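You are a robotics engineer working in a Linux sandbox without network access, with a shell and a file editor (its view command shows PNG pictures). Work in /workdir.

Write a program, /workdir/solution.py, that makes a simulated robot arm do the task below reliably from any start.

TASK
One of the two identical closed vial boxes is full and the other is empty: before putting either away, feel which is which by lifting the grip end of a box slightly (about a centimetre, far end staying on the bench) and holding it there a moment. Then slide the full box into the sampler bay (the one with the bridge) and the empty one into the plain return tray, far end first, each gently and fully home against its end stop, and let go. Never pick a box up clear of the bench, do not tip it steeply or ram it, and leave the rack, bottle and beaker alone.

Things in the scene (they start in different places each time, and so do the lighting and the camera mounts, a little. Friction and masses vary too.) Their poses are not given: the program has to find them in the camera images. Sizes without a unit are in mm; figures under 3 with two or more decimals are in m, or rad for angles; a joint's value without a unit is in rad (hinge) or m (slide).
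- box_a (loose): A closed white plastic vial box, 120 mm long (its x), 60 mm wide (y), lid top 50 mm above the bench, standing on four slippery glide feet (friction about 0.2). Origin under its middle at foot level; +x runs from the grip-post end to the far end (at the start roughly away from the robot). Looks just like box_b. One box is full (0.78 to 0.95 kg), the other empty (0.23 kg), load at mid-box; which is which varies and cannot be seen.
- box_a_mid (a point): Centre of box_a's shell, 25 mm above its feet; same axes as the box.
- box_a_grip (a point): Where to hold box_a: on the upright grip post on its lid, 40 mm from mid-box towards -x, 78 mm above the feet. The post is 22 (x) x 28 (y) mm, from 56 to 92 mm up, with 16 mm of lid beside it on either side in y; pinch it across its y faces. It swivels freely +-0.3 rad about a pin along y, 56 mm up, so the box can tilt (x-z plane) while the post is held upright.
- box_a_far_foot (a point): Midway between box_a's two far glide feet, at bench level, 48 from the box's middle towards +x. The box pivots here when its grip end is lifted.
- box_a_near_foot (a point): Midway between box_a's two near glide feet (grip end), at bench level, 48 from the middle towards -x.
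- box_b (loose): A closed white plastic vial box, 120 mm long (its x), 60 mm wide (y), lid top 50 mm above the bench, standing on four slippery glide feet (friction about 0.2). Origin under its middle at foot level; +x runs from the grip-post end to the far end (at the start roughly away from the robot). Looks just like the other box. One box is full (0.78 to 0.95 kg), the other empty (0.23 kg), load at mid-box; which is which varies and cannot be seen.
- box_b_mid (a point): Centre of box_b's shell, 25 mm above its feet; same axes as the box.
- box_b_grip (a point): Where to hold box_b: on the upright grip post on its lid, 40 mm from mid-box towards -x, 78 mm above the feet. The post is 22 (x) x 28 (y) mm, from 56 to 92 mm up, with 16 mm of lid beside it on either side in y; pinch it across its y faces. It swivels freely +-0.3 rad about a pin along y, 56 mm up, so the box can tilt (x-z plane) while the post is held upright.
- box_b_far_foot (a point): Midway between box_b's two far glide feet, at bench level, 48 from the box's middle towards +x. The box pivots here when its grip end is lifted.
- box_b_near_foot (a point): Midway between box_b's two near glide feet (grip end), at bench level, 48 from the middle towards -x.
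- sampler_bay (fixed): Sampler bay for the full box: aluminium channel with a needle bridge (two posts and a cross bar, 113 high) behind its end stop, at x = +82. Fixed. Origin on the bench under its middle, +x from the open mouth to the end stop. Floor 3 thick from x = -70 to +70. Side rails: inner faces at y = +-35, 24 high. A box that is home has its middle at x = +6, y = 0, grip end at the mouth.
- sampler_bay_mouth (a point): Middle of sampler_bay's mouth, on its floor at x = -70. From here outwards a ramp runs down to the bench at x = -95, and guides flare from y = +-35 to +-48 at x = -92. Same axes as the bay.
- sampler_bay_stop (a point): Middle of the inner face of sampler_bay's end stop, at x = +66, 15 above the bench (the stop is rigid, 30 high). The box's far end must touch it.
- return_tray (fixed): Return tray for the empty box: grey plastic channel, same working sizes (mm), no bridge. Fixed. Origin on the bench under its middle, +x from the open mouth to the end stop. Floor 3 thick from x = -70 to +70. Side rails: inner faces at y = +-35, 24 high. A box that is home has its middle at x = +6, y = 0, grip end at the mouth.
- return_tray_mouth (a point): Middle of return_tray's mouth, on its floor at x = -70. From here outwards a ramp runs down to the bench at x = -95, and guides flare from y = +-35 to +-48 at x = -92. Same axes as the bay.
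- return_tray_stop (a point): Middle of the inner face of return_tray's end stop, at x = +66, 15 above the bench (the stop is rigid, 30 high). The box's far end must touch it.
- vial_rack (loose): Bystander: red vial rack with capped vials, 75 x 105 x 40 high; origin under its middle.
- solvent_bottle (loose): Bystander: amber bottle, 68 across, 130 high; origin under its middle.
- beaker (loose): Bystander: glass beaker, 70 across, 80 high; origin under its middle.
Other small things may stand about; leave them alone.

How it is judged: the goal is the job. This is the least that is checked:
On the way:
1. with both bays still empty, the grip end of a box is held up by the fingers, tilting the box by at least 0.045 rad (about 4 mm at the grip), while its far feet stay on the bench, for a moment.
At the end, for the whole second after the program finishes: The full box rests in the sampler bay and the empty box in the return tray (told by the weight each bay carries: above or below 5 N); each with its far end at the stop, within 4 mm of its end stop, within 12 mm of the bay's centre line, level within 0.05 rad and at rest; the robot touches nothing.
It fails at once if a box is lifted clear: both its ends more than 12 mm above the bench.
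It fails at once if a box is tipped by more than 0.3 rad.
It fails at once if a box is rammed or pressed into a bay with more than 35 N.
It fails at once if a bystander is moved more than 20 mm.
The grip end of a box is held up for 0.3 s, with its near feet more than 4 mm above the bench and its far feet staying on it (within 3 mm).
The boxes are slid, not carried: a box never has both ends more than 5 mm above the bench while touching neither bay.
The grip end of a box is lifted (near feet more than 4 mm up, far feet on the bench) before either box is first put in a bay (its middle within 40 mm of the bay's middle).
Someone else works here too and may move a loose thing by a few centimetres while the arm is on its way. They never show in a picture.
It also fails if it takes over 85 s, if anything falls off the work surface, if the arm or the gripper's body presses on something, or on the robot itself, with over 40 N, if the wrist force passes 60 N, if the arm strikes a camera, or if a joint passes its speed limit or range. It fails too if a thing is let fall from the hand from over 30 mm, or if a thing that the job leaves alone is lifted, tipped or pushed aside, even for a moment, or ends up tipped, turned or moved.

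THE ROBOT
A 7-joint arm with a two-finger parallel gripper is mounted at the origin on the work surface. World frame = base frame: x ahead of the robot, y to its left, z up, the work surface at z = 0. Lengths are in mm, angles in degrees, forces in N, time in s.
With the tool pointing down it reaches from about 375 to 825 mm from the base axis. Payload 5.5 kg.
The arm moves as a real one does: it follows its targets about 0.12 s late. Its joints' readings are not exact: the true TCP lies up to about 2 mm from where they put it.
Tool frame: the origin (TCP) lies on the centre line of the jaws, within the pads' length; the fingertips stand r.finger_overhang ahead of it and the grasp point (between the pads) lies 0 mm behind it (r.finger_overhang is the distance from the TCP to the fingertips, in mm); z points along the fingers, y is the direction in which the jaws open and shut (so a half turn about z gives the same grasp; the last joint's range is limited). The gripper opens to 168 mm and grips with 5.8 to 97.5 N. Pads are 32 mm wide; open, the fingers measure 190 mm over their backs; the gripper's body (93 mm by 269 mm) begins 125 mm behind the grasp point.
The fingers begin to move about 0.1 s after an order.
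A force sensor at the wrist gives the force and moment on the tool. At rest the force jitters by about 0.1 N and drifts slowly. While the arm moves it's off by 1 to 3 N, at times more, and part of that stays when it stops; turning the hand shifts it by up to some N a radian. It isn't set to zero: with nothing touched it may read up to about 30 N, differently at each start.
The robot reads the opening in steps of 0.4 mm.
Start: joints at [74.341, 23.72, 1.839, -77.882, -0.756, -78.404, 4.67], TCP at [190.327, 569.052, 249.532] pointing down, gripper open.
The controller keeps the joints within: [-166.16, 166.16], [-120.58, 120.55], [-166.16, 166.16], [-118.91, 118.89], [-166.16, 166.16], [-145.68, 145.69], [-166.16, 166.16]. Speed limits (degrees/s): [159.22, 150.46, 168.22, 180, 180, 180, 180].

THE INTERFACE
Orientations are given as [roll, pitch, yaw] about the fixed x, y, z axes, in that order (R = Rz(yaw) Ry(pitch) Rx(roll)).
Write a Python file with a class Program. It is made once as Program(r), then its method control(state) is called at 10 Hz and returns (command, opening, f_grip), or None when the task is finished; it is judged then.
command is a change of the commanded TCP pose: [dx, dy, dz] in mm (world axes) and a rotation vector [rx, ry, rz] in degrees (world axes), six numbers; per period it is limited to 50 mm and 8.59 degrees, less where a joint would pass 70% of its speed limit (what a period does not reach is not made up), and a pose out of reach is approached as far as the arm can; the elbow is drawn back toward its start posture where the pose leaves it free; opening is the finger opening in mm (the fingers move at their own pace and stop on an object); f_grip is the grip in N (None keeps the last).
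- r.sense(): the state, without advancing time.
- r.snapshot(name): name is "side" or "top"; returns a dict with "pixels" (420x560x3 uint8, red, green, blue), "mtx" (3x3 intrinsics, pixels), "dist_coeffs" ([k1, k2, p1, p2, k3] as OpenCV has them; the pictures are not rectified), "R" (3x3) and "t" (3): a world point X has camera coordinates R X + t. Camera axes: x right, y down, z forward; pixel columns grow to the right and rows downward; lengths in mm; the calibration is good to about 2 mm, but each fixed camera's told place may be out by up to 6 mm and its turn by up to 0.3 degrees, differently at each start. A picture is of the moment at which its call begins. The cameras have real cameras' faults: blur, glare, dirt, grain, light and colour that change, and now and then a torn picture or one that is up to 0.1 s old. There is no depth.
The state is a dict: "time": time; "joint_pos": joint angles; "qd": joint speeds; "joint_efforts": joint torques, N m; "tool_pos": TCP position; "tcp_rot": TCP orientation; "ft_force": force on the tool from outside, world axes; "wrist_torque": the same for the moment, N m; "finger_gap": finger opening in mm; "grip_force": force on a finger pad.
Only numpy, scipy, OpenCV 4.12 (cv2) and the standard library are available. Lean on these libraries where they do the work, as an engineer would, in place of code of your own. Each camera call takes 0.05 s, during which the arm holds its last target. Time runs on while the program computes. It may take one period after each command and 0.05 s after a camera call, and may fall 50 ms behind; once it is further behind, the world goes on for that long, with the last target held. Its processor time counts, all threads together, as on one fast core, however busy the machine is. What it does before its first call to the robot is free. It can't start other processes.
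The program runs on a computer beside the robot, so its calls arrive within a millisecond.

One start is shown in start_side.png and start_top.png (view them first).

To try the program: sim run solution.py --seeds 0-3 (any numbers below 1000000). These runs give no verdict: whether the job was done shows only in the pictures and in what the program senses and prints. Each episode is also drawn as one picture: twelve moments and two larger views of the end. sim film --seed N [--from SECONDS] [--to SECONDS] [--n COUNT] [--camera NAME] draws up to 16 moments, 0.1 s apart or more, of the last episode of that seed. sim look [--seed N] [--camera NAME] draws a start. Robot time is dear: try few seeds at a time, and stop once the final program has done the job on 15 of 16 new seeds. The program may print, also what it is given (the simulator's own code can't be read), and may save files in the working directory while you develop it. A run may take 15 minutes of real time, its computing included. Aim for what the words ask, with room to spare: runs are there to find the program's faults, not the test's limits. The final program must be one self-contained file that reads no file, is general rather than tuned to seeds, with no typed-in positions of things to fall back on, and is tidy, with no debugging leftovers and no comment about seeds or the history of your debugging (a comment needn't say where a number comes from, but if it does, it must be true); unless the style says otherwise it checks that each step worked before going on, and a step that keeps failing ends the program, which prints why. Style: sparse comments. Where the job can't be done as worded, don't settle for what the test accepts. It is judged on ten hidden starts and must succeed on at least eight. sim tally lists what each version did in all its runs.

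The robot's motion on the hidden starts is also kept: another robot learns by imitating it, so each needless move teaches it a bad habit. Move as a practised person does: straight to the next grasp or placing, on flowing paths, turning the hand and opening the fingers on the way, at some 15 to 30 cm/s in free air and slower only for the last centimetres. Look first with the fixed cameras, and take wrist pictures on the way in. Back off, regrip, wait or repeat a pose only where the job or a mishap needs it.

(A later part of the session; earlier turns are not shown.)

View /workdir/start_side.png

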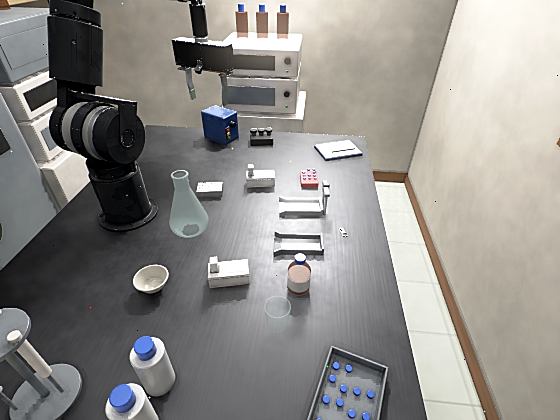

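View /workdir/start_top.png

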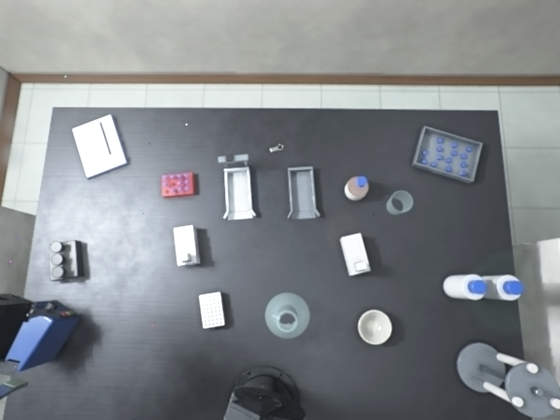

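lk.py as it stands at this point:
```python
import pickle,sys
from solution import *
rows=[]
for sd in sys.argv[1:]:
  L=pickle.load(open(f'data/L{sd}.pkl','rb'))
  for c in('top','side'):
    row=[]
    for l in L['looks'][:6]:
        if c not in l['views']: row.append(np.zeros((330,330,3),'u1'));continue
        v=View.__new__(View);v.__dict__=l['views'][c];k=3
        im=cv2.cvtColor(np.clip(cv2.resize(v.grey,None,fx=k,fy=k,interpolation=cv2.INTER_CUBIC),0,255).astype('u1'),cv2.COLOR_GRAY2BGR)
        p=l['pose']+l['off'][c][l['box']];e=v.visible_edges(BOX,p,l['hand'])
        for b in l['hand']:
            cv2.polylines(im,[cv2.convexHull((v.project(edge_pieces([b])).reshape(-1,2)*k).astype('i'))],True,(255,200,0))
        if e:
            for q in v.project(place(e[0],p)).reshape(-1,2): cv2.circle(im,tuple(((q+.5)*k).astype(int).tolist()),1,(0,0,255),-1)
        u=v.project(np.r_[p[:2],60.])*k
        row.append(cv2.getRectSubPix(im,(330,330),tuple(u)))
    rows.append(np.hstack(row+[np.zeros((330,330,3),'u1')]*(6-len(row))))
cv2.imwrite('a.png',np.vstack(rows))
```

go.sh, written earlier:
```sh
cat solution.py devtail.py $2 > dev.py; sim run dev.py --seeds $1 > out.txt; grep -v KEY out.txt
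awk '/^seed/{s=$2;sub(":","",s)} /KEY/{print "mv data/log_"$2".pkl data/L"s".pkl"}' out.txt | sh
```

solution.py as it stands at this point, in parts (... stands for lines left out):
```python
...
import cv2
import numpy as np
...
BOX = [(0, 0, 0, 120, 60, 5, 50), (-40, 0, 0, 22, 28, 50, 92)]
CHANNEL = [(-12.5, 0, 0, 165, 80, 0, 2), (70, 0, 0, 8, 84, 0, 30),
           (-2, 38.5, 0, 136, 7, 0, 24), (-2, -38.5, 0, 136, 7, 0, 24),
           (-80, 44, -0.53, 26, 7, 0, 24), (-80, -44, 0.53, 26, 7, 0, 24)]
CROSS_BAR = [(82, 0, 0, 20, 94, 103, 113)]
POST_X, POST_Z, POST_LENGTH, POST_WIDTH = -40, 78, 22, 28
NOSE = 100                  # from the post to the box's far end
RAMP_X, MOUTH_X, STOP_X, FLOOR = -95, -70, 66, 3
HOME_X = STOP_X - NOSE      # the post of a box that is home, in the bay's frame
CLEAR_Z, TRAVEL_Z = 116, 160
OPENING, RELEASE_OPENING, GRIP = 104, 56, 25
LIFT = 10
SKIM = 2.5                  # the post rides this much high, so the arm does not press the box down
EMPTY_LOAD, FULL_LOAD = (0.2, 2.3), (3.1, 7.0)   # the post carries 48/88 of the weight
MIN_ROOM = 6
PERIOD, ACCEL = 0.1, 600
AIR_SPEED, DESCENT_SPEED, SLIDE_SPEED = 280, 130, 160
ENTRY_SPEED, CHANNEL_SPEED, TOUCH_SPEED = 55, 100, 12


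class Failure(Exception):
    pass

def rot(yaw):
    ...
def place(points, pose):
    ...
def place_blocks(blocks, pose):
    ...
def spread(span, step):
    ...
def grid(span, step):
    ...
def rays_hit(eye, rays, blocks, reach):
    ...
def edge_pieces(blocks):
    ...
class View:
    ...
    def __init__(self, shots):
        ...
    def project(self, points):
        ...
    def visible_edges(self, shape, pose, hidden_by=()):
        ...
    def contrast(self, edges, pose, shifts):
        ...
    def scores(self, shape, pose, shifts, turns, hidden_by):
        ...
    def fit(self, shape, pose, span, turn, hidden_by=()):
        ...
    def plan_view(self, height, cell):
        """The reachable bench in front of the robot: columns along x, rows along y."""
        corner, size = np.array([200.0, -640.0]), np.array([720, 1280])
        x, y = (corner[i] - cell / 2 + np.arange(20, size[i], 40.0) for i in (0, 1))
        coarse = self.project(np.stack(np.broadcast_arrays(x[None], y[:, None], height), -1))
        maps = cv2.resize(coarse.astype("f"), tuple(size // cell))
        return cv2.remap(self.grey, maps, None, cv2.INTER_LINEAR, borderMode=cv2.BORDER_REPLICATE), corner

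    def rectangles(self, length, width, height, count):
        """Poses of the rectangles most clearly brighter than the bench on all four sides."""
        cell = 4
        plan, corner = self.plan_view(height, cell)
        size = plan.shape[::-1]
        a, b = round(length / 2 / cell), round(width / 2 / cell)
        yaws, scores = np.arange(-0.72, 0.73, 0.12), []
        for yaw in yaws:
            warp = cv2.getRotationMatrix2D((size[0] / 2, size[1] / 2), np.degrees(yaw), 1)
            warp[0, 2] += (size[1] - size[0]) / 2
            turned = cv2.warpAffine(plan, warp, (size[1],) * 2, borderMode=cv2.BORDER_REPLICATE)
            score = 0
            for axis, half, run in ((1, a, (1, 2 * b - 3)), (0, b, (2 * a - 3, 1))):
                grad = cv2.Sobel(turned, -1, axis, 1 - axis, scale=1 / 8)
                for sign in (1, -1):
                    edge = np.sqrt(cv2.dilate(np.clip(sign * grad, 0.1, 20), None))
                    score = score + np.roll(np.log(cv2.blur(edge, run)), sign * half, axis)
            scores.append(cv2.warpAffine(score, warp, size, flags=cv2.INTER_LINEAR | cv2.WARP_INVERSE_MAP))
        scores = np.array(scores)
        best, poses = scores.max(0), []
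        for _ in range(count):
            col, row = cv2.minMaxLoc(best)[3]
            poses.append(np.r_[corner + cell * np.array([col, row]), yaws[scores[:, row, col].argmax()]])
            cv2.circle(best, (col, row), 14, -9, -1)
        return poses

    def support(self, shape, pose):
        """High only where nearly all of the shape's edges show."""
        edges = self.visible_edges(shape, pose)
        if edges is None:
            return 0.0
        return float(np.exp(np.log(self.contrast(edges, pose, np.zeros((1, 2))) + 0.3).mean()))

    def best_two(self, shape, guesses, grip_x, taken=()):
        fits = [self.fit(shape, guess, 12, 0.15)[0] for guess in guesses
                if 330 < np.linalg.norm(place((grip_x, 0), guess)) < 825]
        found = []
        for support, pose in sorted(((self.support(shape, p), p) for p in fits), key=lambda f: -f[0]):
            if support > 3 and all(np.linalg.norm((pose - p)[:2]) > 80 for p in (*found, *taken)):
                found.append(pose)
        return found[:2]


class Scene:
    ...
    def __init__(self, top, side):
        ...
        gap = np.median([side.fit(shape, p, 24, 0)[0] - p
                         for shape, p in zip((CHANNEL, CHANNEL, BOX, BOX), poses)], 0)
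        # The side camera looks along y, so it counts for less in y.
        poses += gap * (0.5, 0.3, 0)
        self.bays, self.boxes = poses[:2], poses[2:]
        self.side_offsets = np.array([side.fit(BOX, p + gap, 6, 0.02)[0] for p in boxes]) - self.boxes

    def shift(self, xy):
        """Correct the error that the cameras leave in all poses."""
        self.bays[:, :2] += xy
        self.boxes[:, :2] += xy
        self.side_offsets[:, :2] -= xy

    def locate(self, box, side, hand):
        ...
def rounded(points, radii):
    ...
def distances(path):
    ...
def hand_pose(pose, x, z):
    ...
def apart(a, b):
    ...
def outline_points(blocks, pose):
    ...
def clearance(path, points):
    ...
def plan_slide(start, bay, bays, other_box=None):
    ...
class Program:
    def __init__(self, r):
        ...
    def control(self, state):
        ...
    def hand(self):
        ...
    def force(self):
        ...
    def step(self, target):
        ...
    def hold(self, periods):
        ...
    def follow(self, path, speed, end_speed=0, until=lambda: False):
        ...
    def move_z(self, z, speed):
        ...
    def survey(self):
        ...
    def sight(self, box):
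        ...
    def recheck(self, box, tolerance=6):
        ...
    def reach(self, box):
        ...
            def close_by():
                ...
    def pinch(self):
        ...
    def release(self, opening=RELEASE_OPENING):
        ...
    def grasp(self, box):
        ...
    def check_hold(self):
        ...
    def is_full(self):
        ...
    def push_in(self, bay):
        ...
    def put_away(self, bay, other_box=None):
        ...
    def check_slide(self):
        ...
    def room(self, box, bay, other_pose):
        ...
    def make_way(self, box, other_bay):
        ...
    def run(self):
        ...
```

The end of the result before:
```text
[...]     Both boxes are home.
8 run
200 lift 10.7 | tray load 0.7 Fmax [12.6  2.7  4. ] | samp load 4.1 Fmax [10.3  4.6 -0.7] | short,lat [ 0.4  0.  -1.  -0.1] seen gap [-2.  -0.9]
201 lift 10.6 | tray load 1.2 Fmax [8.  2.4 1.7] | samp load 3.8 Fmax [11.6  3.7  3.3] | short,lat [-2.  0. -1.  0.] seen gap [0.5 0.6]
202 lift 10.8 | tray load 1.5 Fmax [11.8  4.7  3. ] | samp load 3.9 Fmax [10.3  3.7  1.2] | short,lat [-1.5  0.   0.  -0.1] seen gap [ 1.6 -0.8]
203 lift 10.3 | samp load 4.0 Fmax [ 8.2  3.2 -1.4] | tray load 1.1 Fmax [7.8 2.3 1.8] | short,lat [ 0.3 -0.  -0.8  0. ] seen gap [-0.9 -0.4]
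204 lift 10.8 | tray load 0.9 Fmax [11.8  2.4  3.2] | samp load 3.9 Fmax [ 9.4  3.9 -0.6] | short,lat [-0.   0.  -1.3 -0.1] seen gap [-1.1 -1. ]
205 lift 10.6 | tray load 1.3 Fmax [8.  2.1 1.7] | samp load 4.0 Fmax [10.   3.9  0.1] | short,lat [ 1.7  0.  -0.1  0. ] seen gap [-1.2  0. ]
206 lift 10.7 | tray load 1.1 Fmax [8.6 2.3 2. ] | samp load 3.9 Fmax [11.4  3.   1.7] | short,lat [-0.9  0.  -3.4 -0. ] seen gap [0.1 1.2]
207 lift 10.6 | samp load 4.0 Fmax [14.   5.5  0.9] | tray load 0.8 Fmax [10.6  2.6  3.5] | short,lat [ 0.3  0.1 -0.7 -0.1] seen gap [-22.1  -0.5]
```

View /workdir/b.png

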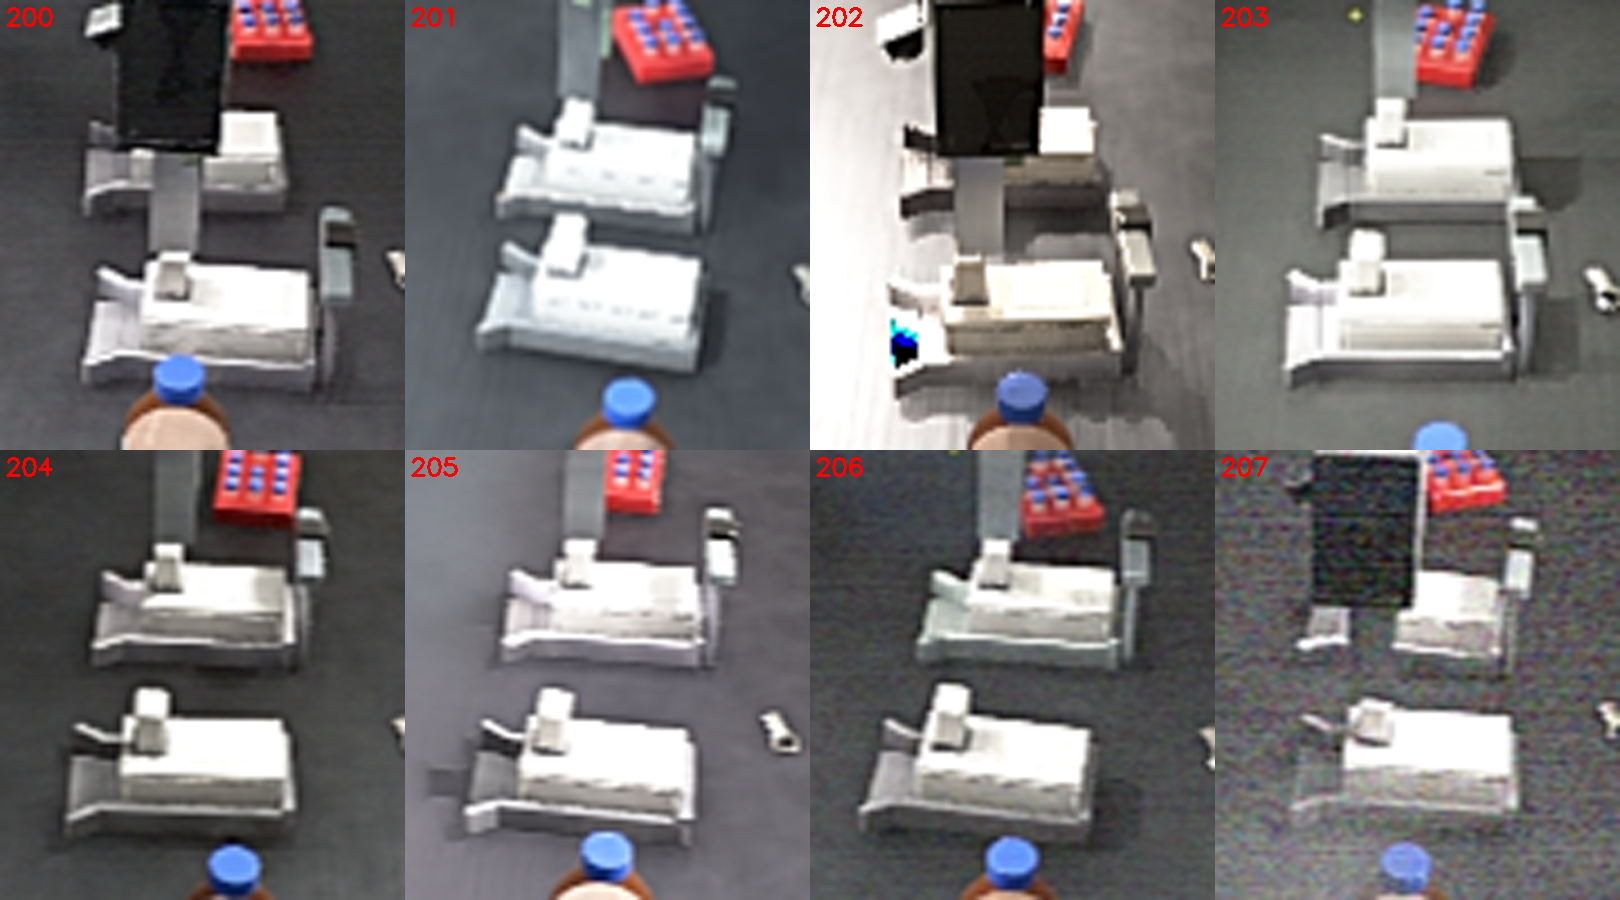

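```bash
cd /workdir; sh go.sh 208-213 | grep -v -e drawn -e printed | sed 's/(forces.*limit)//'; python3 ev.py $(seq 208 213); sim run solution.py --seeds 214-215; python3 -c "
import cv2,glob,numpy as np
cv2.imwrite('a.png',np.hstack([cv2.imread(glob.glob(f'pics/film_*_{s}.png')[0]) for s in(214,215)]))"; sim tally | tail -20
```

View /workdir/b.png

View /workdir/a.png

```text
seed 208: ran (21.59 s, 0.14 s of it while the program computed)
  peaks : {'wrist_N': 13.17, 'joint_speed': 0.27}
    The grip end weighs 5.0 N: this box is full.
    Both boxes are home.
seed 209: ran (19.06 s, 0.11 s of it while the program computed)
  peaks : {'wrist_N': 10.46, 'joint_speed': 0.22}
    The grip end weighs 1.3 N: this box is empty.
    Both boxes are home.
seed 210: ran (21.57 s, 0.12 s of it while the program computed)
  peaks : {'wrist_N': 11.61, 'joint_speed': 0.15}
    The grip end weighs 4.7 N: this box is full.
    Both boxes are home.
seed 211: ran (19.37 s, 0.12 s of it while the program computed)
  peaks : {'wrist_N': 12.08, 'joint_speed': 0.16}
    The grip end weighs 5.2 N: this box is full.
    Both boxes are home.
seed 212: ran (21.47 s, 0.12 s of it while the program computed)
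  peaks : {'wrist_N': 10.3, 'joint_speed': 0.18}
    The grip end weighs 4.5 N: this box is full.
    Both boxes are home.
seed 213: ran (14.55 s, 0.2 s of it while the program computed)
  peaks : {'wrist_N': 4.74, 'joint_speed': 0.25}
      t3.7 look box 1 grasp/pinch/hold d [-23.5   19.5    0.49]
      t3.7 look box 1 grasp/pinch/hold d [-24.    20.5    0.44]
    The grip end weighs 1.4 N: this box is empty.
    Stopped: the box met no end stop
6 run
208 lift 10.7 | samp load 4.1 Fmax [12.3  3.1  0. ] | tray load 0.8 Fmax [10.  2.  5.] | short,lat [-2.  -0.3 -2.6 -0. ] seen gap [-0.4 -0.1]
209 lift 10.8 | tray load 0.8 Fmax [9.7 2.3 2.3] | samp load 3.8 Fmax [10.9  4.   2.6] | short,lat [ 1.1  0.1 -1.  -0.1] seen gap [  1.7 -11.8]
210 lift 10.8 | samp load 4.2 Fmax [12.3  4.2 -0.5] | tray load 1.1 Fmax [8.1 2.6 2. ] | short,lat [-1.4  0.   0.4  0. ] seen gap [-1.5  0.8]
211 lift 10.7 | samp load 4.7 Fmax [12.4  3.5 -0.1] | tray load 1.3 Fmax [8.6 2.2 1.8] | short,lat [-3.7 -0.  -1.9  0. ] seen gap [-1.3 -0.5]
212 lift 10.7 | samp load 3.9 Fmax [10.9  3.7 -0.2] | tray load 1.0 Fmax [8.8 2.4 2.5] | short,lat [-1.7 -0.   1.9 -0. ] seen gap [1.7 0.6]
213 lift 10.6 | tray load 1.3 Fmax [5.8 2.6 0.5] | short,lat [] seen gap [ -2.9 -25.4]
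seed 214: ran (20.61 s, 0.11 s of it while the program computed)
  peaks (forces smoothed over 0.04 s; joint_speed as a share of its limit): {'wrist_N': 11.64, 'joint_speed': 0.18}
  printed:
    The grip end weighs 1.1 N: this box is empty.
    Both boxes are home.
seed 215: ran (21.22 s, 0.12 s of it while the program computed)
  peaks (forces smoothed over 0.04 s; joint_speed as a share of its limit): {'wrist_N': 9.79, 'joint_speed': 0.16}
  printed:
    The grip end weighs 1.2 N: this box is empty.
    Both boxes are home.
seed 214 drawn, picture: /workdir/pics/film_64_214.png
seed 215 drawn, picture: /workdir/pics/film_64_215.png
2 run
version 1, cap.py: 32 runs, on seeds 0-31; peak wrist force 0 N, highest fall 0 mm, largest shift of a thing to be left alone 0 mm
version 2, dev.py: 2 runs, on seeds 0-1; peak wrist force 15 N, highest fall 0 mm, largest shift of a thing to be left alone 403 mm
version 3, dev.py: 4 runs, on seeds 2-5; peak wrist force 12 N, highest fall 0 mm, largest shift of a thing to be left alone 428 mm
version 4, dev.py: 1 runs, on seeds 6; peak wrist force 20 N, highest fall 0 mm, largest shift of a thing to be left alone 383 mm
version 5, dev.py: 1 runs, on seeds 9; peak wrist force 13 N, highest fall 0 mm, largest shift of a thing to be left alone 394 mm
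version 6, dev.py: 1 runs, on seeds 9; peak wrist force 9 N, highest fall 0 mm, largest shift of a thing to be left alone 395 mm
version 7, dev.py: 6 runs, on seeds 100-105; peak wrist force 18 N, highest fall 0 mm, largest shift of a thing to be left alone 432 mm
version 8, dev.py: 15 runs, on seeds 103,200-213; peak wrist force 13 N, highest fall 0 mm, largest shift of a thing to be left alone 523 mm
version 9, solution.py as it stands: 2 runs, on seeds 214-215; peak wrist force 12 N, highest fall 0 mm, largest shift of a thing to be left alone 457 mm
```

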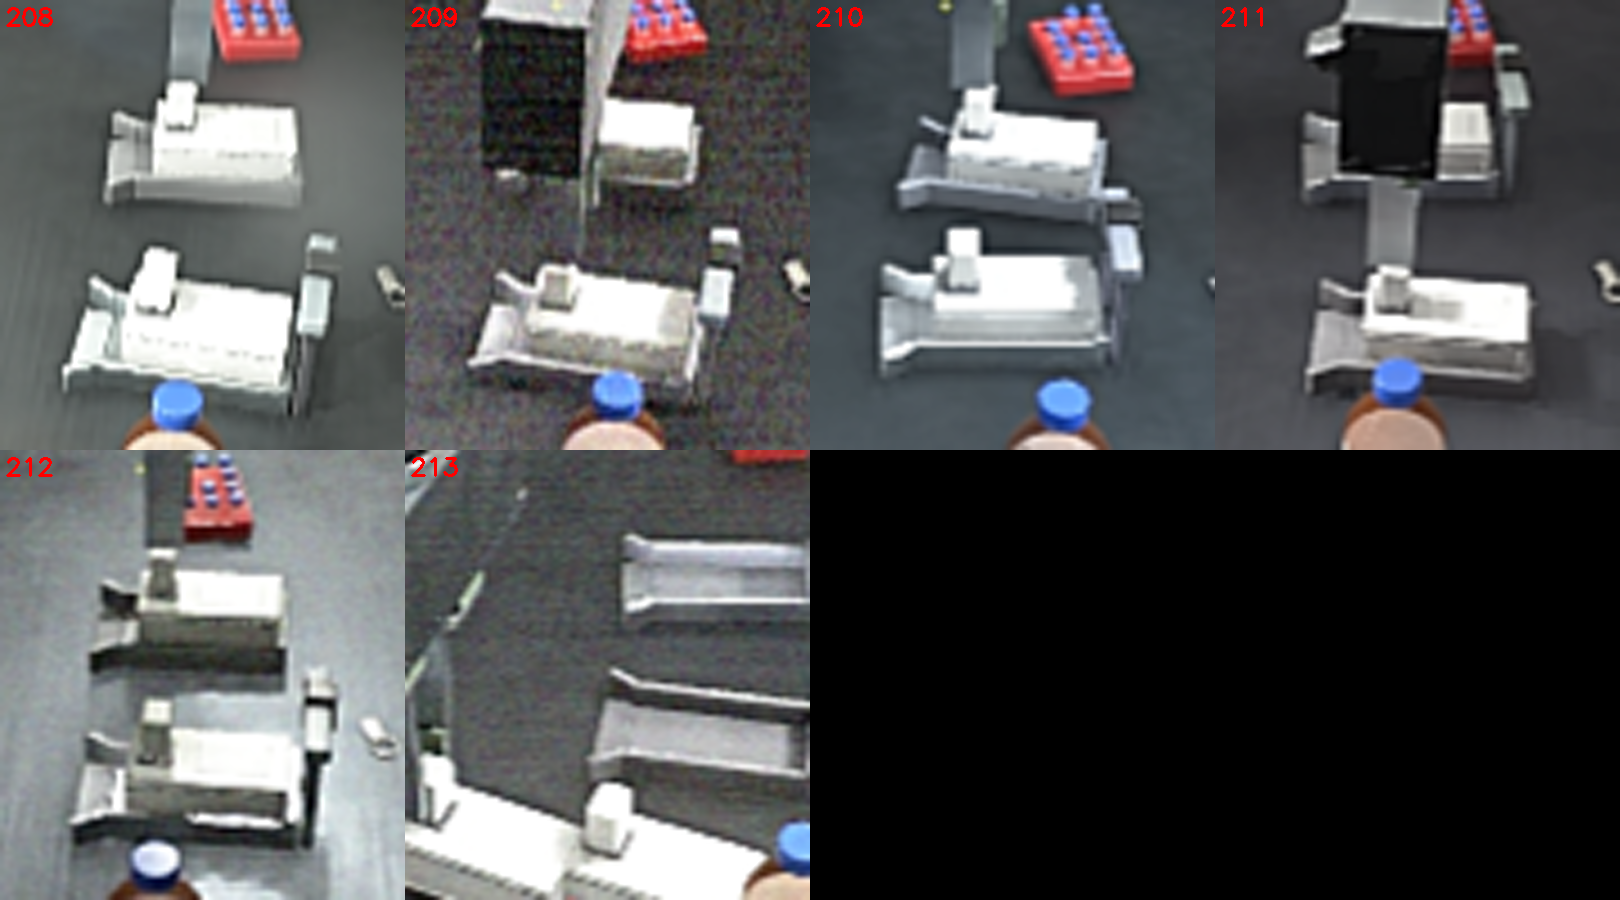

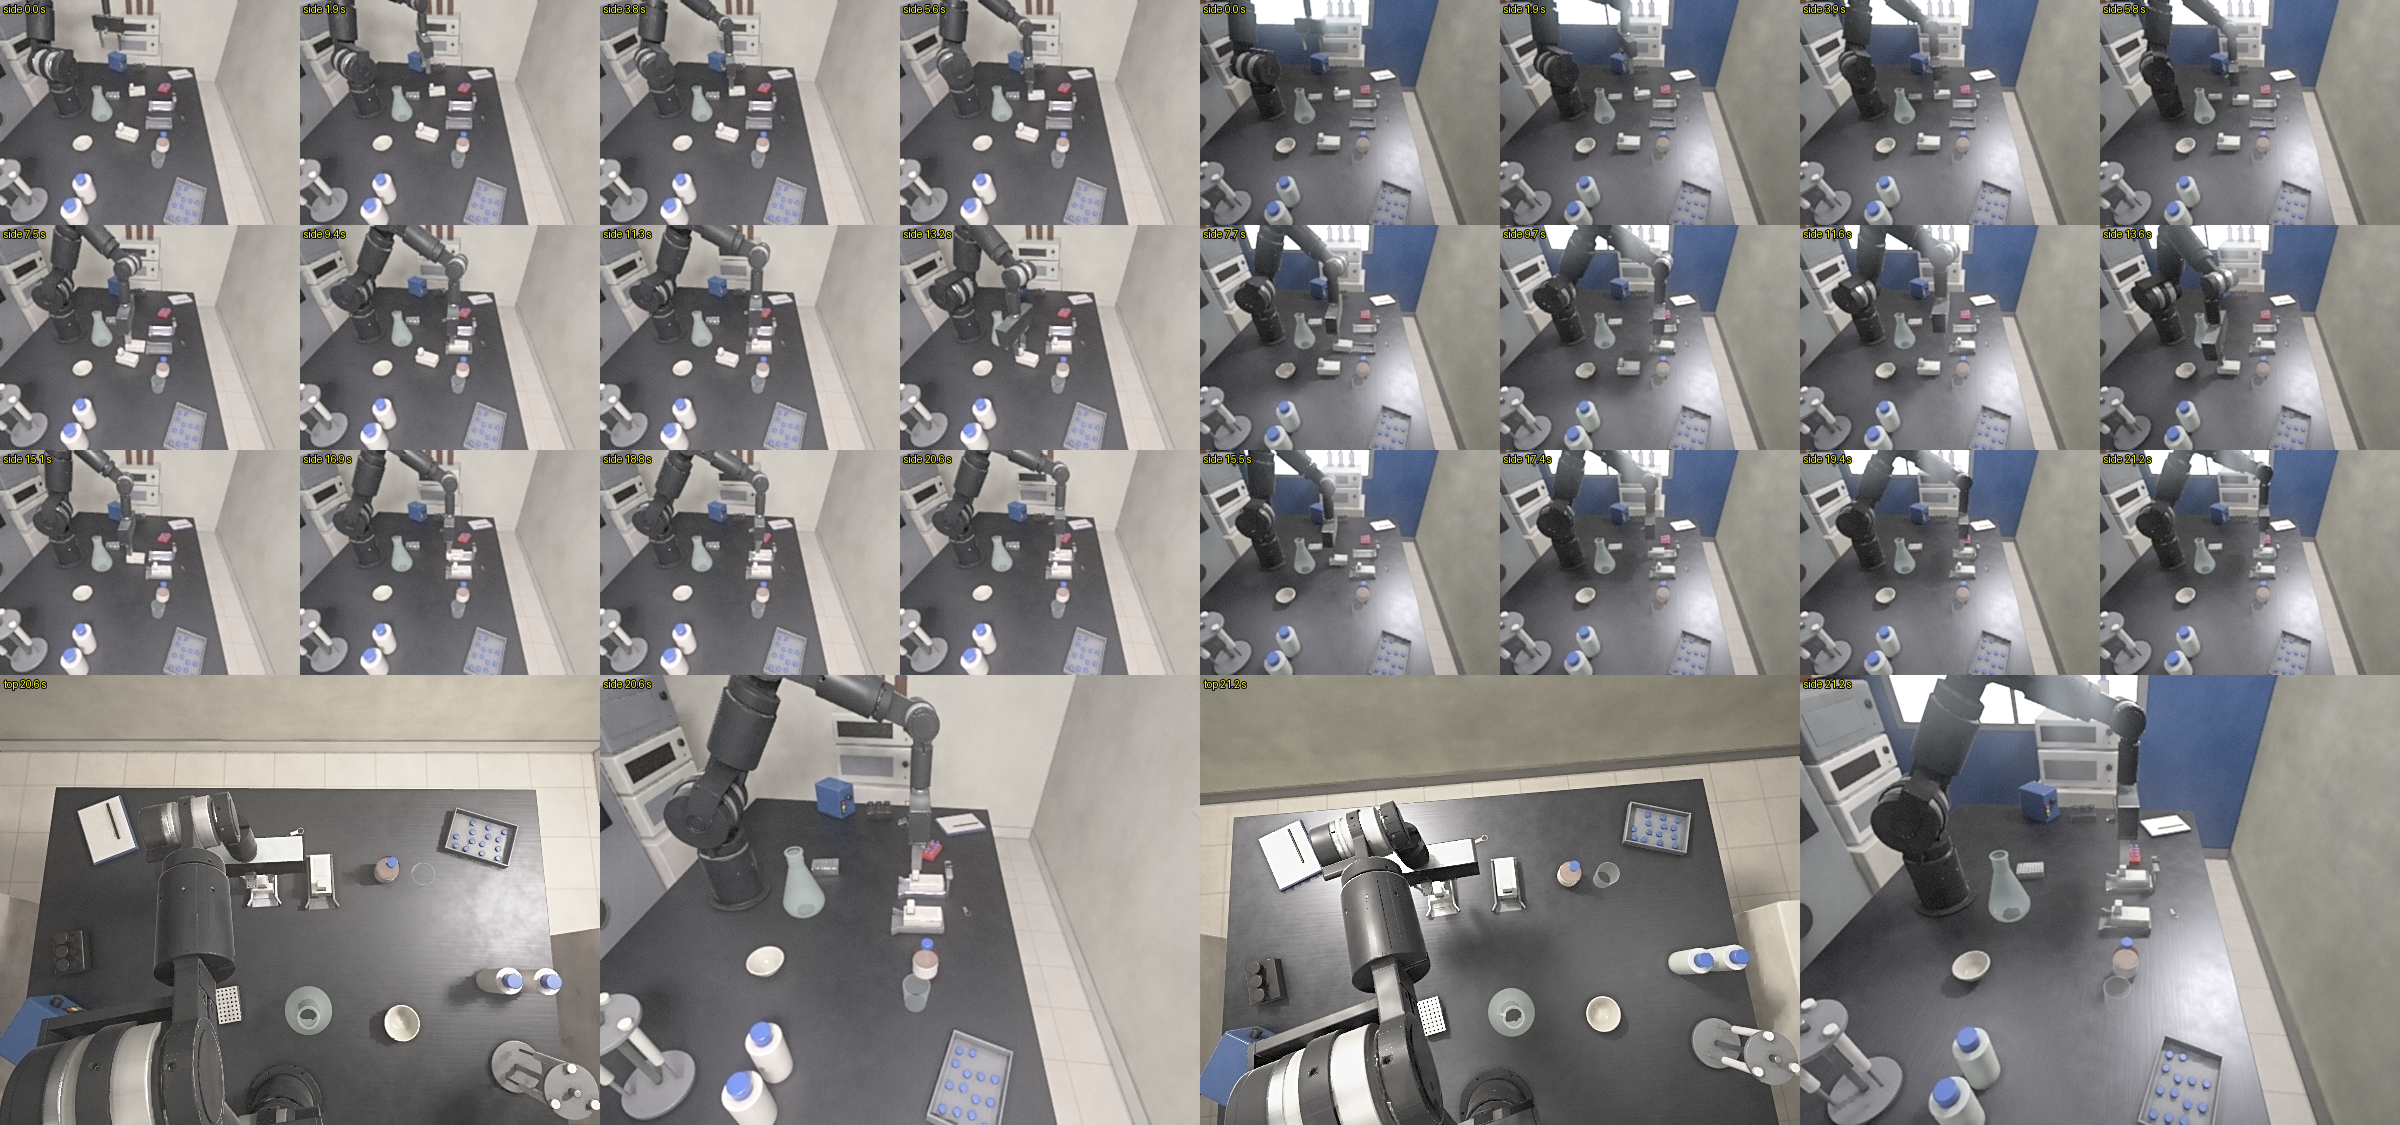

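```bash
cd /workdir; cat > t5.py <<'E'
import pickle
from solution import *
np.set_printoptions(precision=2,suppress=True)
for grp in ([0,1],[2,3,4,5],[6],[9],range(100,106),range(200,214)):
    m=0
    for sd in grp:
        T=pickle.load(open(f'data/L{sd}.pkl','rb'))['ticks'];a=None
        for n,t,c,h,f,_,g,*r in T:
            p=place((40,0),h[[0,1,3]])
            if g<31: a=p if a is None else a; m=max(m,np.linalg.norm(p-a))
            else:a=None
    print(list(grp)[:1],'longest box travel %.0f'%m)
L=pickle.load(open('data/L213.pkl','rb'));print(L['bays'])
V={}
for c in('top','side'): V[c]=View.__new__(View);V[c].__dict__=L['start'][c]
v=V['top']
for sh,a,o in((BOX,(120,66,40,7),0),(CHANNEL,(168,82,20,12),10)):
    for g in v.rectangles(*a):
        p,s=v.fit(sh,g+[o,0,0],12,.15);print(g,p,round(s,1),round(v.support(sh,p),1))
    print()
for l in L['looks']:print(l['box'],l['pose'])
cv2.imwrite('b.png',cv2.resize(np.vstack([np.hstack([np.clip(V[c].grey,0,255).astype('u1') for c in V]),np.hstack([L['end'][c][0]['pixels'][...,1] for c in V])]),None,fx=1.8,fy=1.8))
E
python3 t5.py; python3 lk.py 213
```

View /workdir/b.png

View /workdir/a.png

```text
[0] longest box travel 404
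[2] longest box travel 427
[6] longest box travel 386
[9] longest box travel 413
[100] longest box travel 434
[200] longest box travel 524
[[ 671.55   95.15    0.09]
 [ 490.55 -245.35   -0.24]]
[ 464.   -224.     -0.36] [ 463.   -220.5    -0.25] 6.7 38.9
[472.   272.    -0.12] [468.5  272.5   -0.03] 5.7 28.9
[268.   172.     0.36] [277.5  176.5    0.19] 4.7 11.9
[624.   88.    0.6] [615.    83.     0.46] 3.0 6.9
[ 800.   -512.     -0.36] [ 812.5  -526.5    -0.31] 2.3 4.2
[688.    96.    -0.36] [684.5   89.5   -0.17] 2.6 5.1
[ 224.   -328.     -0.72] [ 236.5  -342.5    -0.53] 2.5 3.2

[664. 100.   0.] [675.    98.5    0.09] 6.0 34.4
[240.   172.     0.24] [247.5  164.     0.21] 3.4 4.9
[ 200.   -332.     -0.36] [ 204.5  -331.5    -0.37] 2.1 2.4
[792.   592.    -0.36] [800.   605.    -0.21] 2.5 3.5
[ 488.   -228.     -0.24] [ 494.   -242.     -0.24] 3.6 5.8
[ 788.   -576.      0.72] [ 794.5  -575.5     0.91] 1.9 3.0
[716.   124.     0.72] [718.   124.     0.58] 2.1 3.7
[500. 276.   0.] [502.   266.    -0.05] 3.3 5.1
[288.   208.     0.72] [306.   202.     0.55] 2.5 3.2
[240.   -64.     0.36] [252.5  -70.     0.46] 2.0 3.2
[756.   636.    -0.72] [757.5  625.    -0.91] 1.8 1.8
[ 792. -640.    0.] [ 811.5  -654.     -0.19] 1.8 2.5

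0 [465.62 271.18  -0.04]
0 [465.62 273.68  -0.07]
1 [ 209.55 -326.35   -0.04]
1 [ 209.05 -325.35   -0.09]
```

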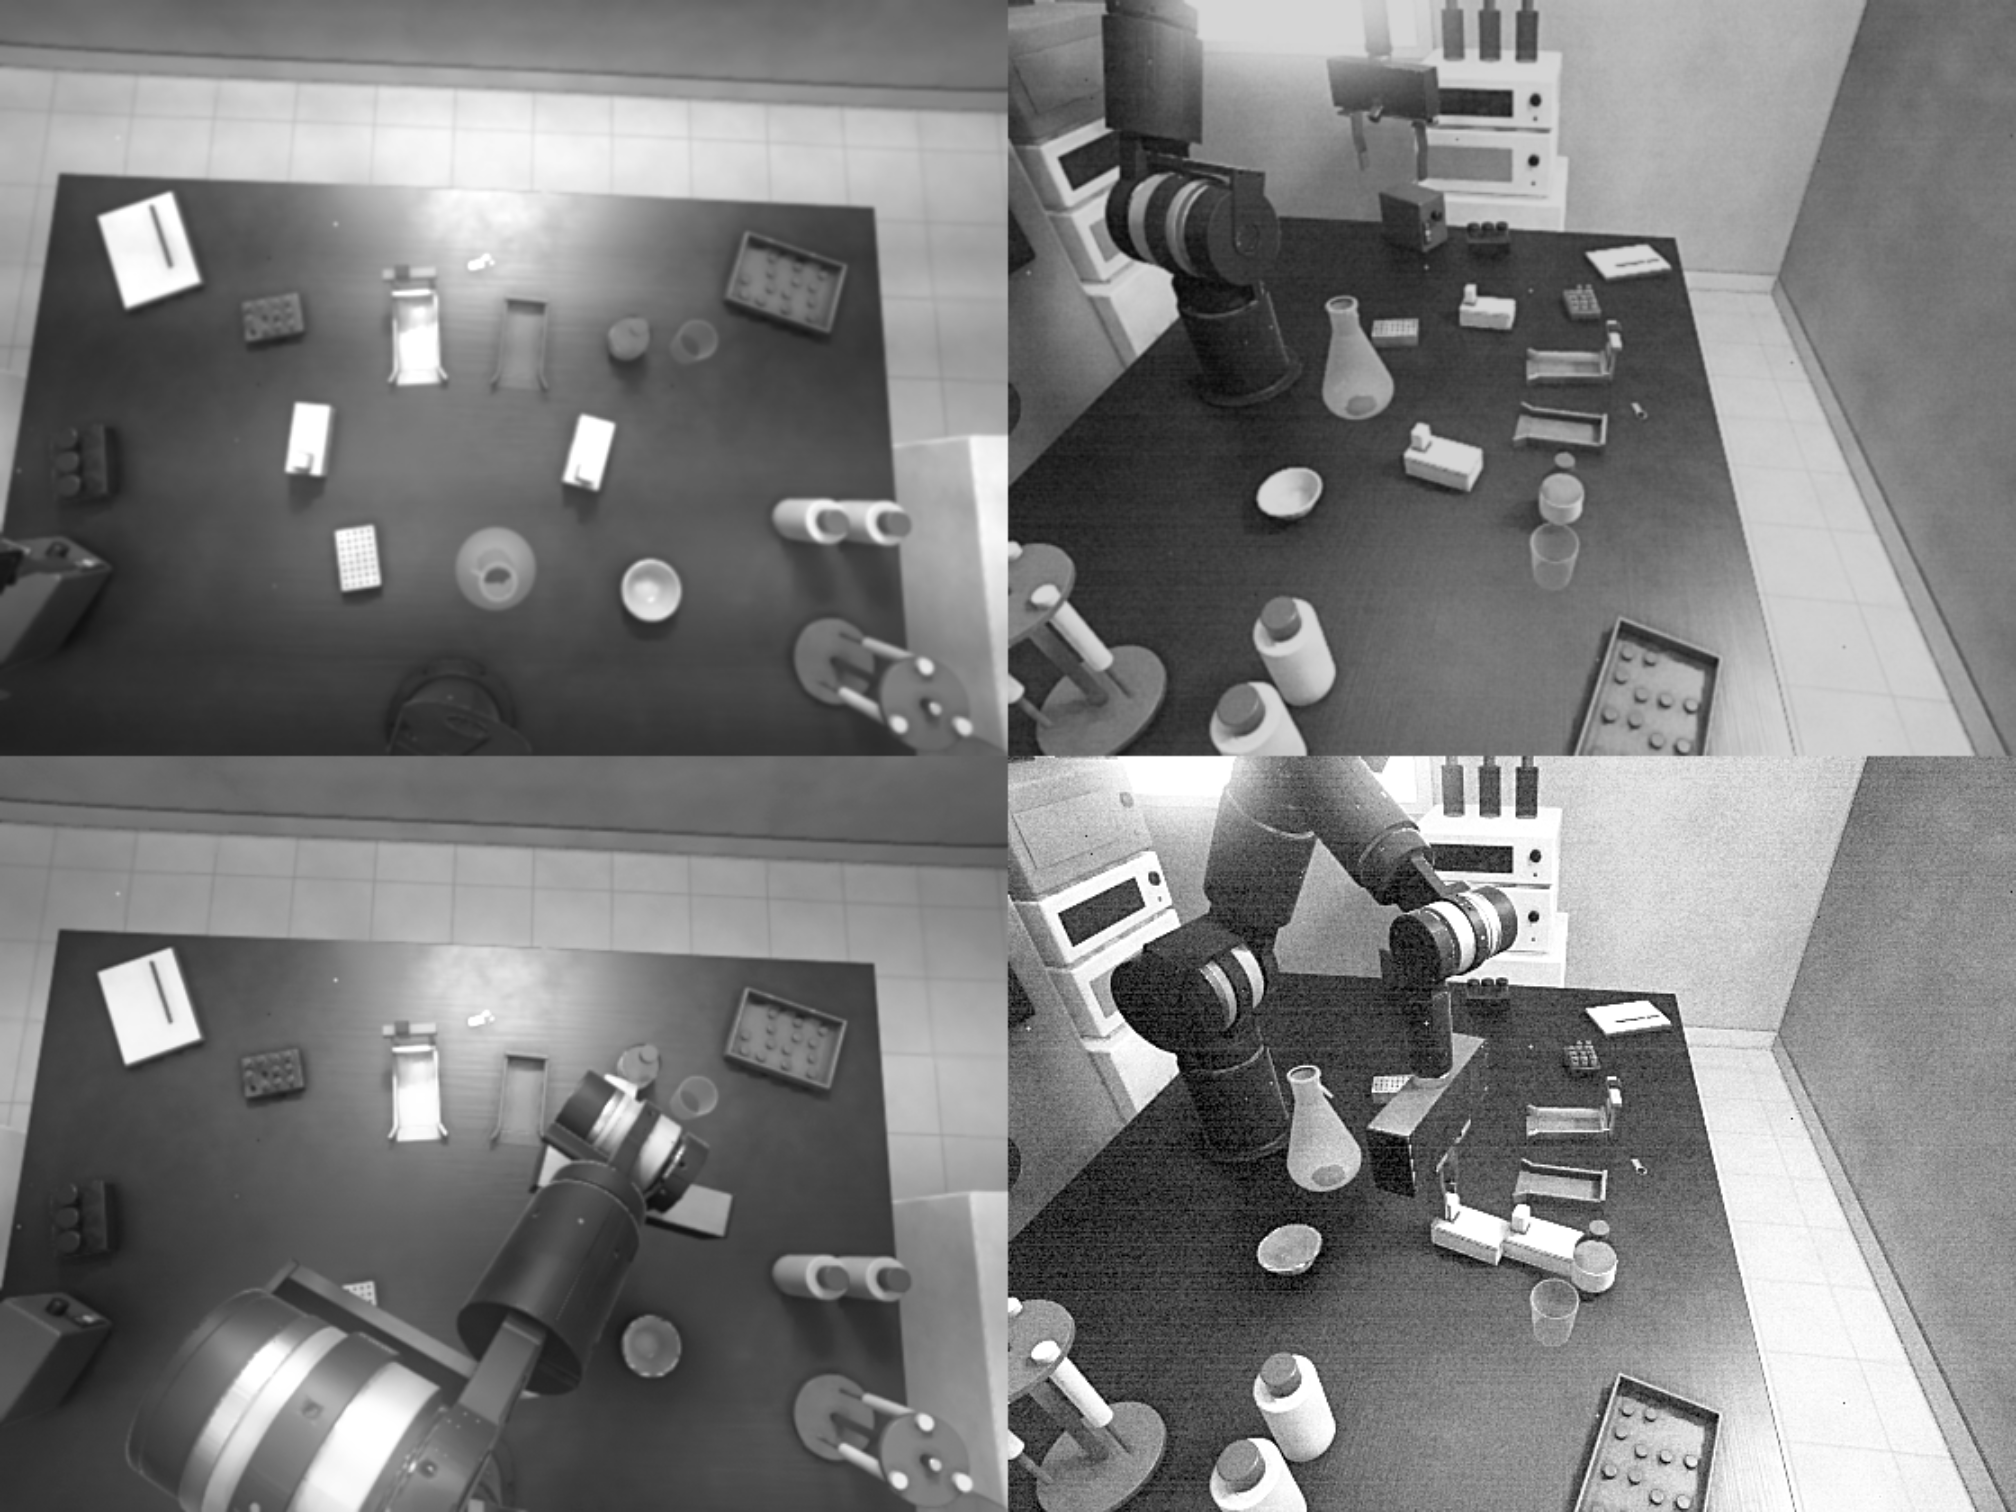

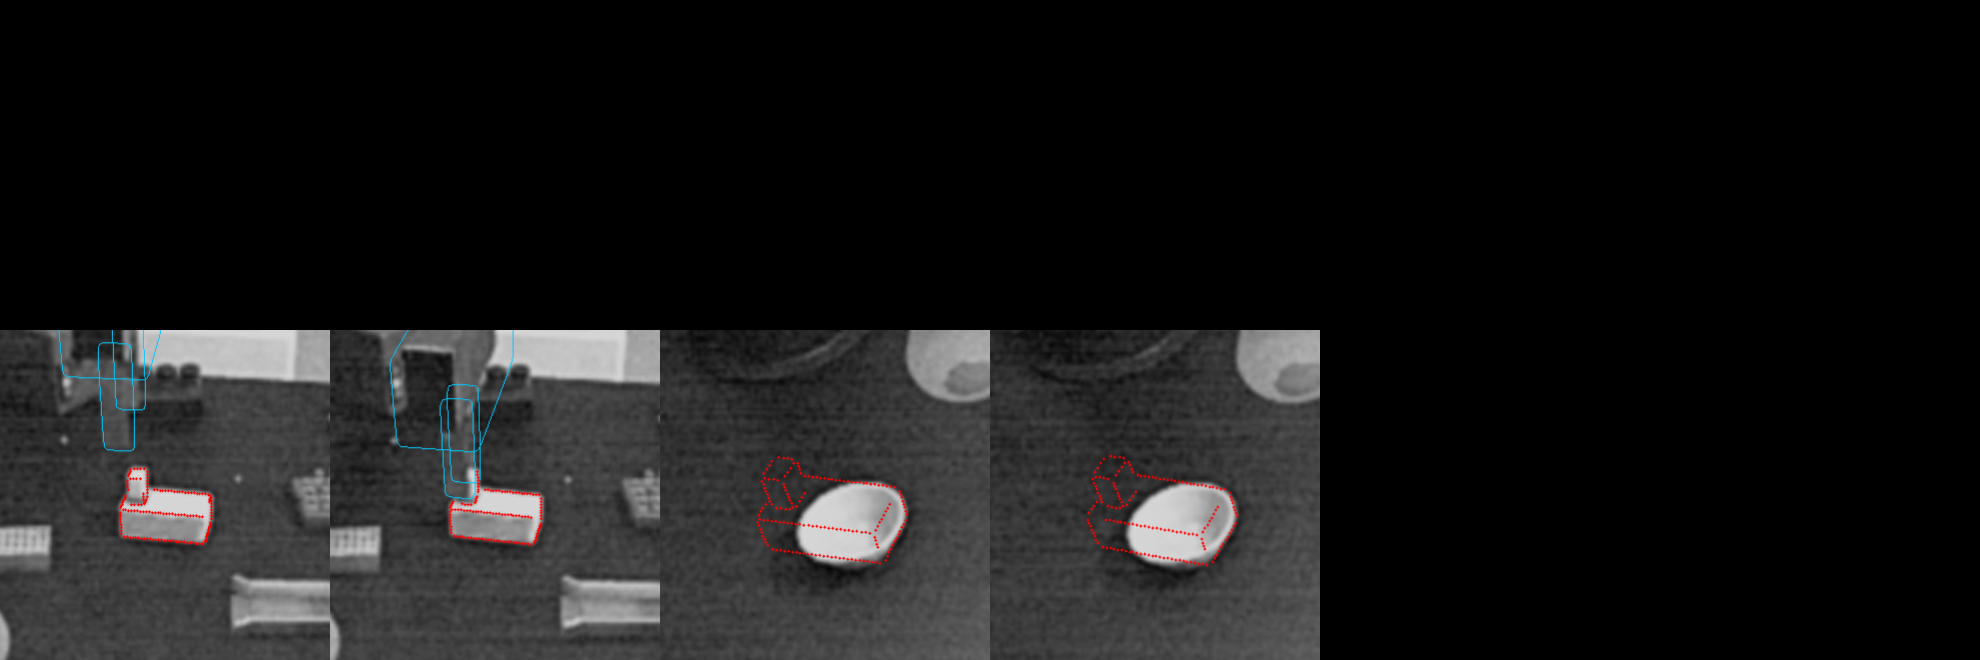

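```bash
cd /workdir; cp solution.py v1.py; python3 - <<'E'
s=open('solution.py').read()
def r(a,b):
    global s
    assert s.count(a)==1,a
    s=s.replace(a,b)
def rep(a,b,new):
    global s
    i=s.index(a); j=s.index(b,i); s=s[:i]+new+s[j:]
r('''height, count):
        """Poses of the rectangles most clearly brighter than the bench on all four sides."""''','''height, count, bright=True):
        """Poses of the rectangles that differ most clearly from the bench on all four sides."""''')
r("np.clip(sign * grad, 0.1, 20)","np.clip(sign * grad if bright else abs(grad), 0.1, 20)")
rep("\n    def best_two","    def shift(",'''

Match = namedtuple("Match", "shape top side top_support side_support")


def match(shape, guess, top, side, from_side=False):
    """Fit a shape in the view that suggested it, then nearby in the other."""
    first, second = (side, top) if from_side else (top, side)
    pose = first.fit(shape, guess, 32 if from_side else 12, 0.15)[0]
    poses = pose, second.fit(shape, pose, 24, 0)[0]
    in_top, in_side = poses[::-1] if from_side else poses
    return Match(shape, in_top, in_side, top.support(shape, in_top), side.support(shape, in_side))


def find_things(top, side):
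    """The two bays and two boxes best borne out by both cameras; no two share a place."""
    guesses = [(BOX, p, False) for p in top.rectangles(120, 66, 40, 7)]
    guesses += [(CHANNEL, p + (10, 0, 0), False) for p in top.rectangles(168, 82, 20, 5)]
    guesses += [(CHANNEL, p + (10, 0, 0), True) for p in side.rectangles(168, 82, 24, 14, bright=False)]
    matches = [match(shape, p, top, side, from_side) for shape, p, from_side in guesses
               if 330 < np.linalg.norm(place((POST_X, 0), p)) < 825]
    found = []
    for m in sorted(matches, key=lambda m: -m.top_support - m.side_support):
        if (m.top_support + m.side_support > MIN_SUPPORT and sum(f.shape is m.shape for f in found) < 2
                and all(np.linalg.norm((m.top - f.top)[:2]) > 80 for f in found)):
            found.append(m)
    DBG.append((matches,found))
    bays, boxes = ([m for m in found if m.shape is shape] for shape in (CHANNEL, BOX))
    if len(found) < 4:
        raise Failure(f"found {len(bays)} bays and {len(boxes)} boxes")
    return bays, boxes


class Scene:
    """Poses of the bays (sampler first) and of the boxes."""

    def __init__(self, top, side):
        bays, boxes = find_things(top, side)
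        gap = np.median([m.side - m.top for m in bays + boxes], 0)
        poses = np.array([m.top if m.top_support > min(8, m.side_support) else m.side - gap
                          for m in bays + boxes])
        bridge = [top.fit(CROSS_BAR, p, 2, 0)[1] + side.fit(CROSS_BAR, p + gap, 4, 0)[1] for p in poses[:2]]
        if max(bridge) < 1.3 * min(bridge):
            raise Failure("cannot tell which bay has the bridge")
        from_side = np.array([side.fit(BOX, p + gap, 6, 0.02)[0] for p in poses[2:]])
        # The side camera looks along y, so it counts for less in y.
        poses += gap * (0.5, 0.3, 0)
        self.bays, self.boxes = poses[np.argsort(bridge)[::-1]], poses[2:]
        self.side_offsets = from_side - self.boxes

''')
r("import cv2\n","from collections import namedtuple\n\nimport cv2\n")
r("MIN_ROOM = 6\n","MIN_ROOM = 6\nMIN_SUPPORT = 10\n")
open('cand.py','w').write(s+"\nDBG=[]\n")
E
cat > t6.py <<'E'
import pickle,glob,time,v1
from cand import *
np.set_printoptions(precision=1,suppress=True,linewidth=200)
for f in sorted(glob.glob('data/s*.pkl'))+sorted(glob.glob('data/L???.pkl')):
    d=pickle.load(open(f,'rb'));V=[]
    for c in('top','side'):
        if 'start' in d: v=View.__new__(View);v.__dict__=d['start'][c]
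        else: v=View(d[c])
        V.append(v)
    t=time.time()
    try: sc=Scene(*V)
    except Failure as e: print(f,e);continue
    t=time.time()-t;ms,fd=DBG[-1]
    W=[v1.View.__new__(v1.View) for _ in V]
    for w,v in zip(W,V):w.__dict__=v.__dict__
    o=v1.Scene(*W)
    rest=[m for m in ms if all(np.linalg.norm((m.top-x.top)[:2])>80 for x in fd)]
    b=max(rest,key=lambda m:m[3]+m[4])
    g=V[1].rectangles(168,82,24,14,False)
    hit=[[i for i,p in enumerate(g) if np.linalg.norm((p-m.side)[:2])<90 and apart(V[1].fit(CHANNEL,p+(10,0,0),32,.15)[0],m.side)<6] for m in fd if m.shape is CHANNEL]
    print(f[5:-4],' '.join('%s%.0f+%.0f'%('BC'[m.shape is CHANNEL],*m[3:]) for m in fd),'| false %.0f+%.0f'%b[3:],'| diff %.1f'%abs(o.bays-sc.bays).max(),hit,'%.2f'%t, sc.bays.ravel() if '213' in f else '')
E
OMP_NUM_THREADS=1 python3 t6.py
```

```text
s0 C35+17 B32+4 B15+20 C22+12 | false 3+4 | diff 0.0 [[0], [1]] 0.39 
s1 C33+13 B28+14 B17+25 C18+8 | false 3+10 | diff 0.0 [[0], [1]] 0.36 
s10 C46+16 B35+24 B33+14 C22+8 | false 3+3 | diff 0.0 [[0], [1]] 0.29 
s11 C20+12 C15+11 B13+13 B11+9 | false 2+5 | diff 0.0 [[0], [1]] 0.37 
s12 C49+13 B28+28 B27+23 C23+16 | false 4+7 | diff 0.5 [[0], [1]] 0.31 
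s13 C49+14 B39+18 B16+23 C15+12 | false 3+5 | diff 0.0 [[0], [1]] 0.38 
s14 B35+69 B37+53 C40+21 C24+19 | false 3+8 | diff 0.5 [[0], [1]] 0.29 
s15 C45+16 B27+31 B27+24 C17+16 | false 5+2 | diff 0.4 [[0], [1]] 0.34 
s16 B35+24 C41+17 B26+19 C24+21 | false 2+6 | diff 0.0 [[0], [1]] 0.32 
s17 C48+16 B28+19 B33+7 C27+10 | false 4+4 | diff 0.0 [[0], [1]] 0.34 
s18 C30+12 C24+10 B15+18 B11+17 | false 4+2 | diff 0.0 [[1], [0]] 0.31 
s19 C54+20 B39+15 B30+19 C20+14 | false 2+5 | diff 0.0 [[0], [1]] 0.33 
s2 C53+13 B37+24 B30+24 C26+13 | false 7+5 | diff 0.0 [[0], [1]] 0.39 
s20 B39+32 B34+33 C46+16 C19+16 | false 4+4 | diff 0.1 [[0], [1]] 0.33 
s21 B41+40 B33+41 C40+12 C14+11 | false 1+5 | diff 0.0 [[1], [0]] 0.34 
s22 B34+35 B26+38 C47+16 C14+11 | false 4+3 | diff 0.0 [[1], []] 0.34 
s23 C58+18 B39+27 B33+29 C11+14 | false 1+5 | diff 0.0 [[0], [1]] 0.32 
s24 C66+19 B42+23 B25+33 C31+11 | false 2+8 | diff 0.0 [[0], [2]] 0.37 
s25 B38+42 C53+20 B38+29 C25+25 | false 6+5 | diff 0.0 [[0], [1]] 0.28 
s26 C47+13 B33+18 B36+12 C27+13 | false 2+3 | diff 0.6 [[1], [0]] 0.32 
s27 B35+42 B39+36 C42+16 C23+19 | false 1+5 | diff 0.0 [[1], [0]] 0.34 
s28 C61+23 B39+33 B27+34 C24+17 | false 3+3 | diff 0.0 [[0], [1]] 0.33 
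s29 B40+23 C41+11 B23+24 C21+5 | false 6+4 | diff 0.0 [[0], [1]] 0.35 
s3 B38+38 B31+43 C53+18 C23+15 | false 6+5 | diff 0.1 [[0], [1]] 0.38 
s30 C50+14 B36+20 B32+22 C26+21 | false 5+4 | diff 0.0 [[0], [1]] 0.35 
s31 C45+5 B37+6 B31+4 C26+5 | false 3+3 | diff 0.0 [[1], [0]] 0.37 
s4 C54+20 B38+35 B34+31 C26+19 | false 2+11 | diff 0.4 [[0], [1]] 0.33 
s5 C45+7 C27+7 B24+3 B16+8 | false 2+4 | diff 0.0 [[4], []] 0.37 
s6 B27+45 C50+21 B37+32 C34+19 | false 3+8 | diff 0.0 [[1], [0]] 0.34 
s7 B37+27 C42+18 B32+28 C14+12 | false 2+4 | diff 0.0 [[1], [0]] 0.39 
s8 C69+18 B48+18 B35+25 C38+16 | false 3+4 | diff 0.4 [[0], [1]] 0.33 
s9 C30+12 C27+8 B11+13 B16+3 | false 2+2 | diff 0.0 [[0], [1]] 0.34 
L100 C53+13 B40+17 B22+18 C24+10 | false 2+4 | diff 0.0 [[1], [0]] 0.37 
L101 C52+14 B31+28 B34+24 C24+17 | false 4+5 | diff 0.0 [[0], [1]] 0.33 
L102 C58+13 B35+16 B32+13 C24+14 | false 2+3 | diff 0.0 [[0], [1]] 0.34 
L103 C41+20 B26+31 B16+36 C18+12 | false 3+4 | diff 0.5 [[1], [0]] 0.35 
L104 C71+6 B50+6 B40+8 C30+7 | false 5+4 | diff 0.0 [[1], [2]] 0.41 
L105 B29+21 B14+23 C19+12 C6+8 | false 4+2 | diff 2.2 [[0], [1]] 0.39 
L200 B41+32 B39+33 C47+16 C28+22 | false 4+3 | diff 0.0 [[0], [1]] 0.36 
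L201 C47+16 B29+24 B27+18 C25+20 | false 1+3 | diff 0.1 [[0], [1]] 0.35 
L202 C56+16 B37+5 C27+15 B26+12 | false 5+5 | diff 0.0 [[0], []] 0.41 
L203 C48+18 B35+31 B35+27 C26+14 | false 4+3 | diff 0.0 [[0], [1]] 0.33 
L204 B38+36 B26+47 C31+24 C18+20 | false 4+2 | diff 0.0 [[0], [1]] 0.35 
L205 C43+15 B36+20 B33+15 C11+12 | false 1+4 | diff 0.0 [[1], [0]] 0.36 
L206 B42+35 B36+32 C51+18 C22+13 | false 3+4 | diff 0.0 [[0], [1]] 0.41 
L207 B38+40 B41+25 C49+16 C14+11 | false 2+6 | diff 0.0 [[0], [1]] 0.37 
L208 C44+11 B29+25 B28+24 C23+14 | false 2+4 | diff 0.0 [[0], [1]] 0.39 
L209 B37+29 C45+18 B23+37 C7+16 | false 1+7 | diff 1.9 [[0], [1]] 0.36 
L210 C64+17 B44+30 B34+38 C21+16 | false 3+7 | diff 0.0 [[0], [1]] 0.33 
L211 B31+31 B22+39 C31+15 C17+12 | false 2+3 | diff 0.0 [[0], [1]] 0.39 
L212 B38+27 C44+20 B19+31 C24+15 | false 7+7 | diff 0.5 [[0], [1]] 0.39 
L213 B39+29 B29+35 C34+14 C3+11 | false 3+3 | diff 181.6 [[1], [0]] 0.35 [ 674.2   95.7    0.1  672.2 -102.5   -0.1]
```

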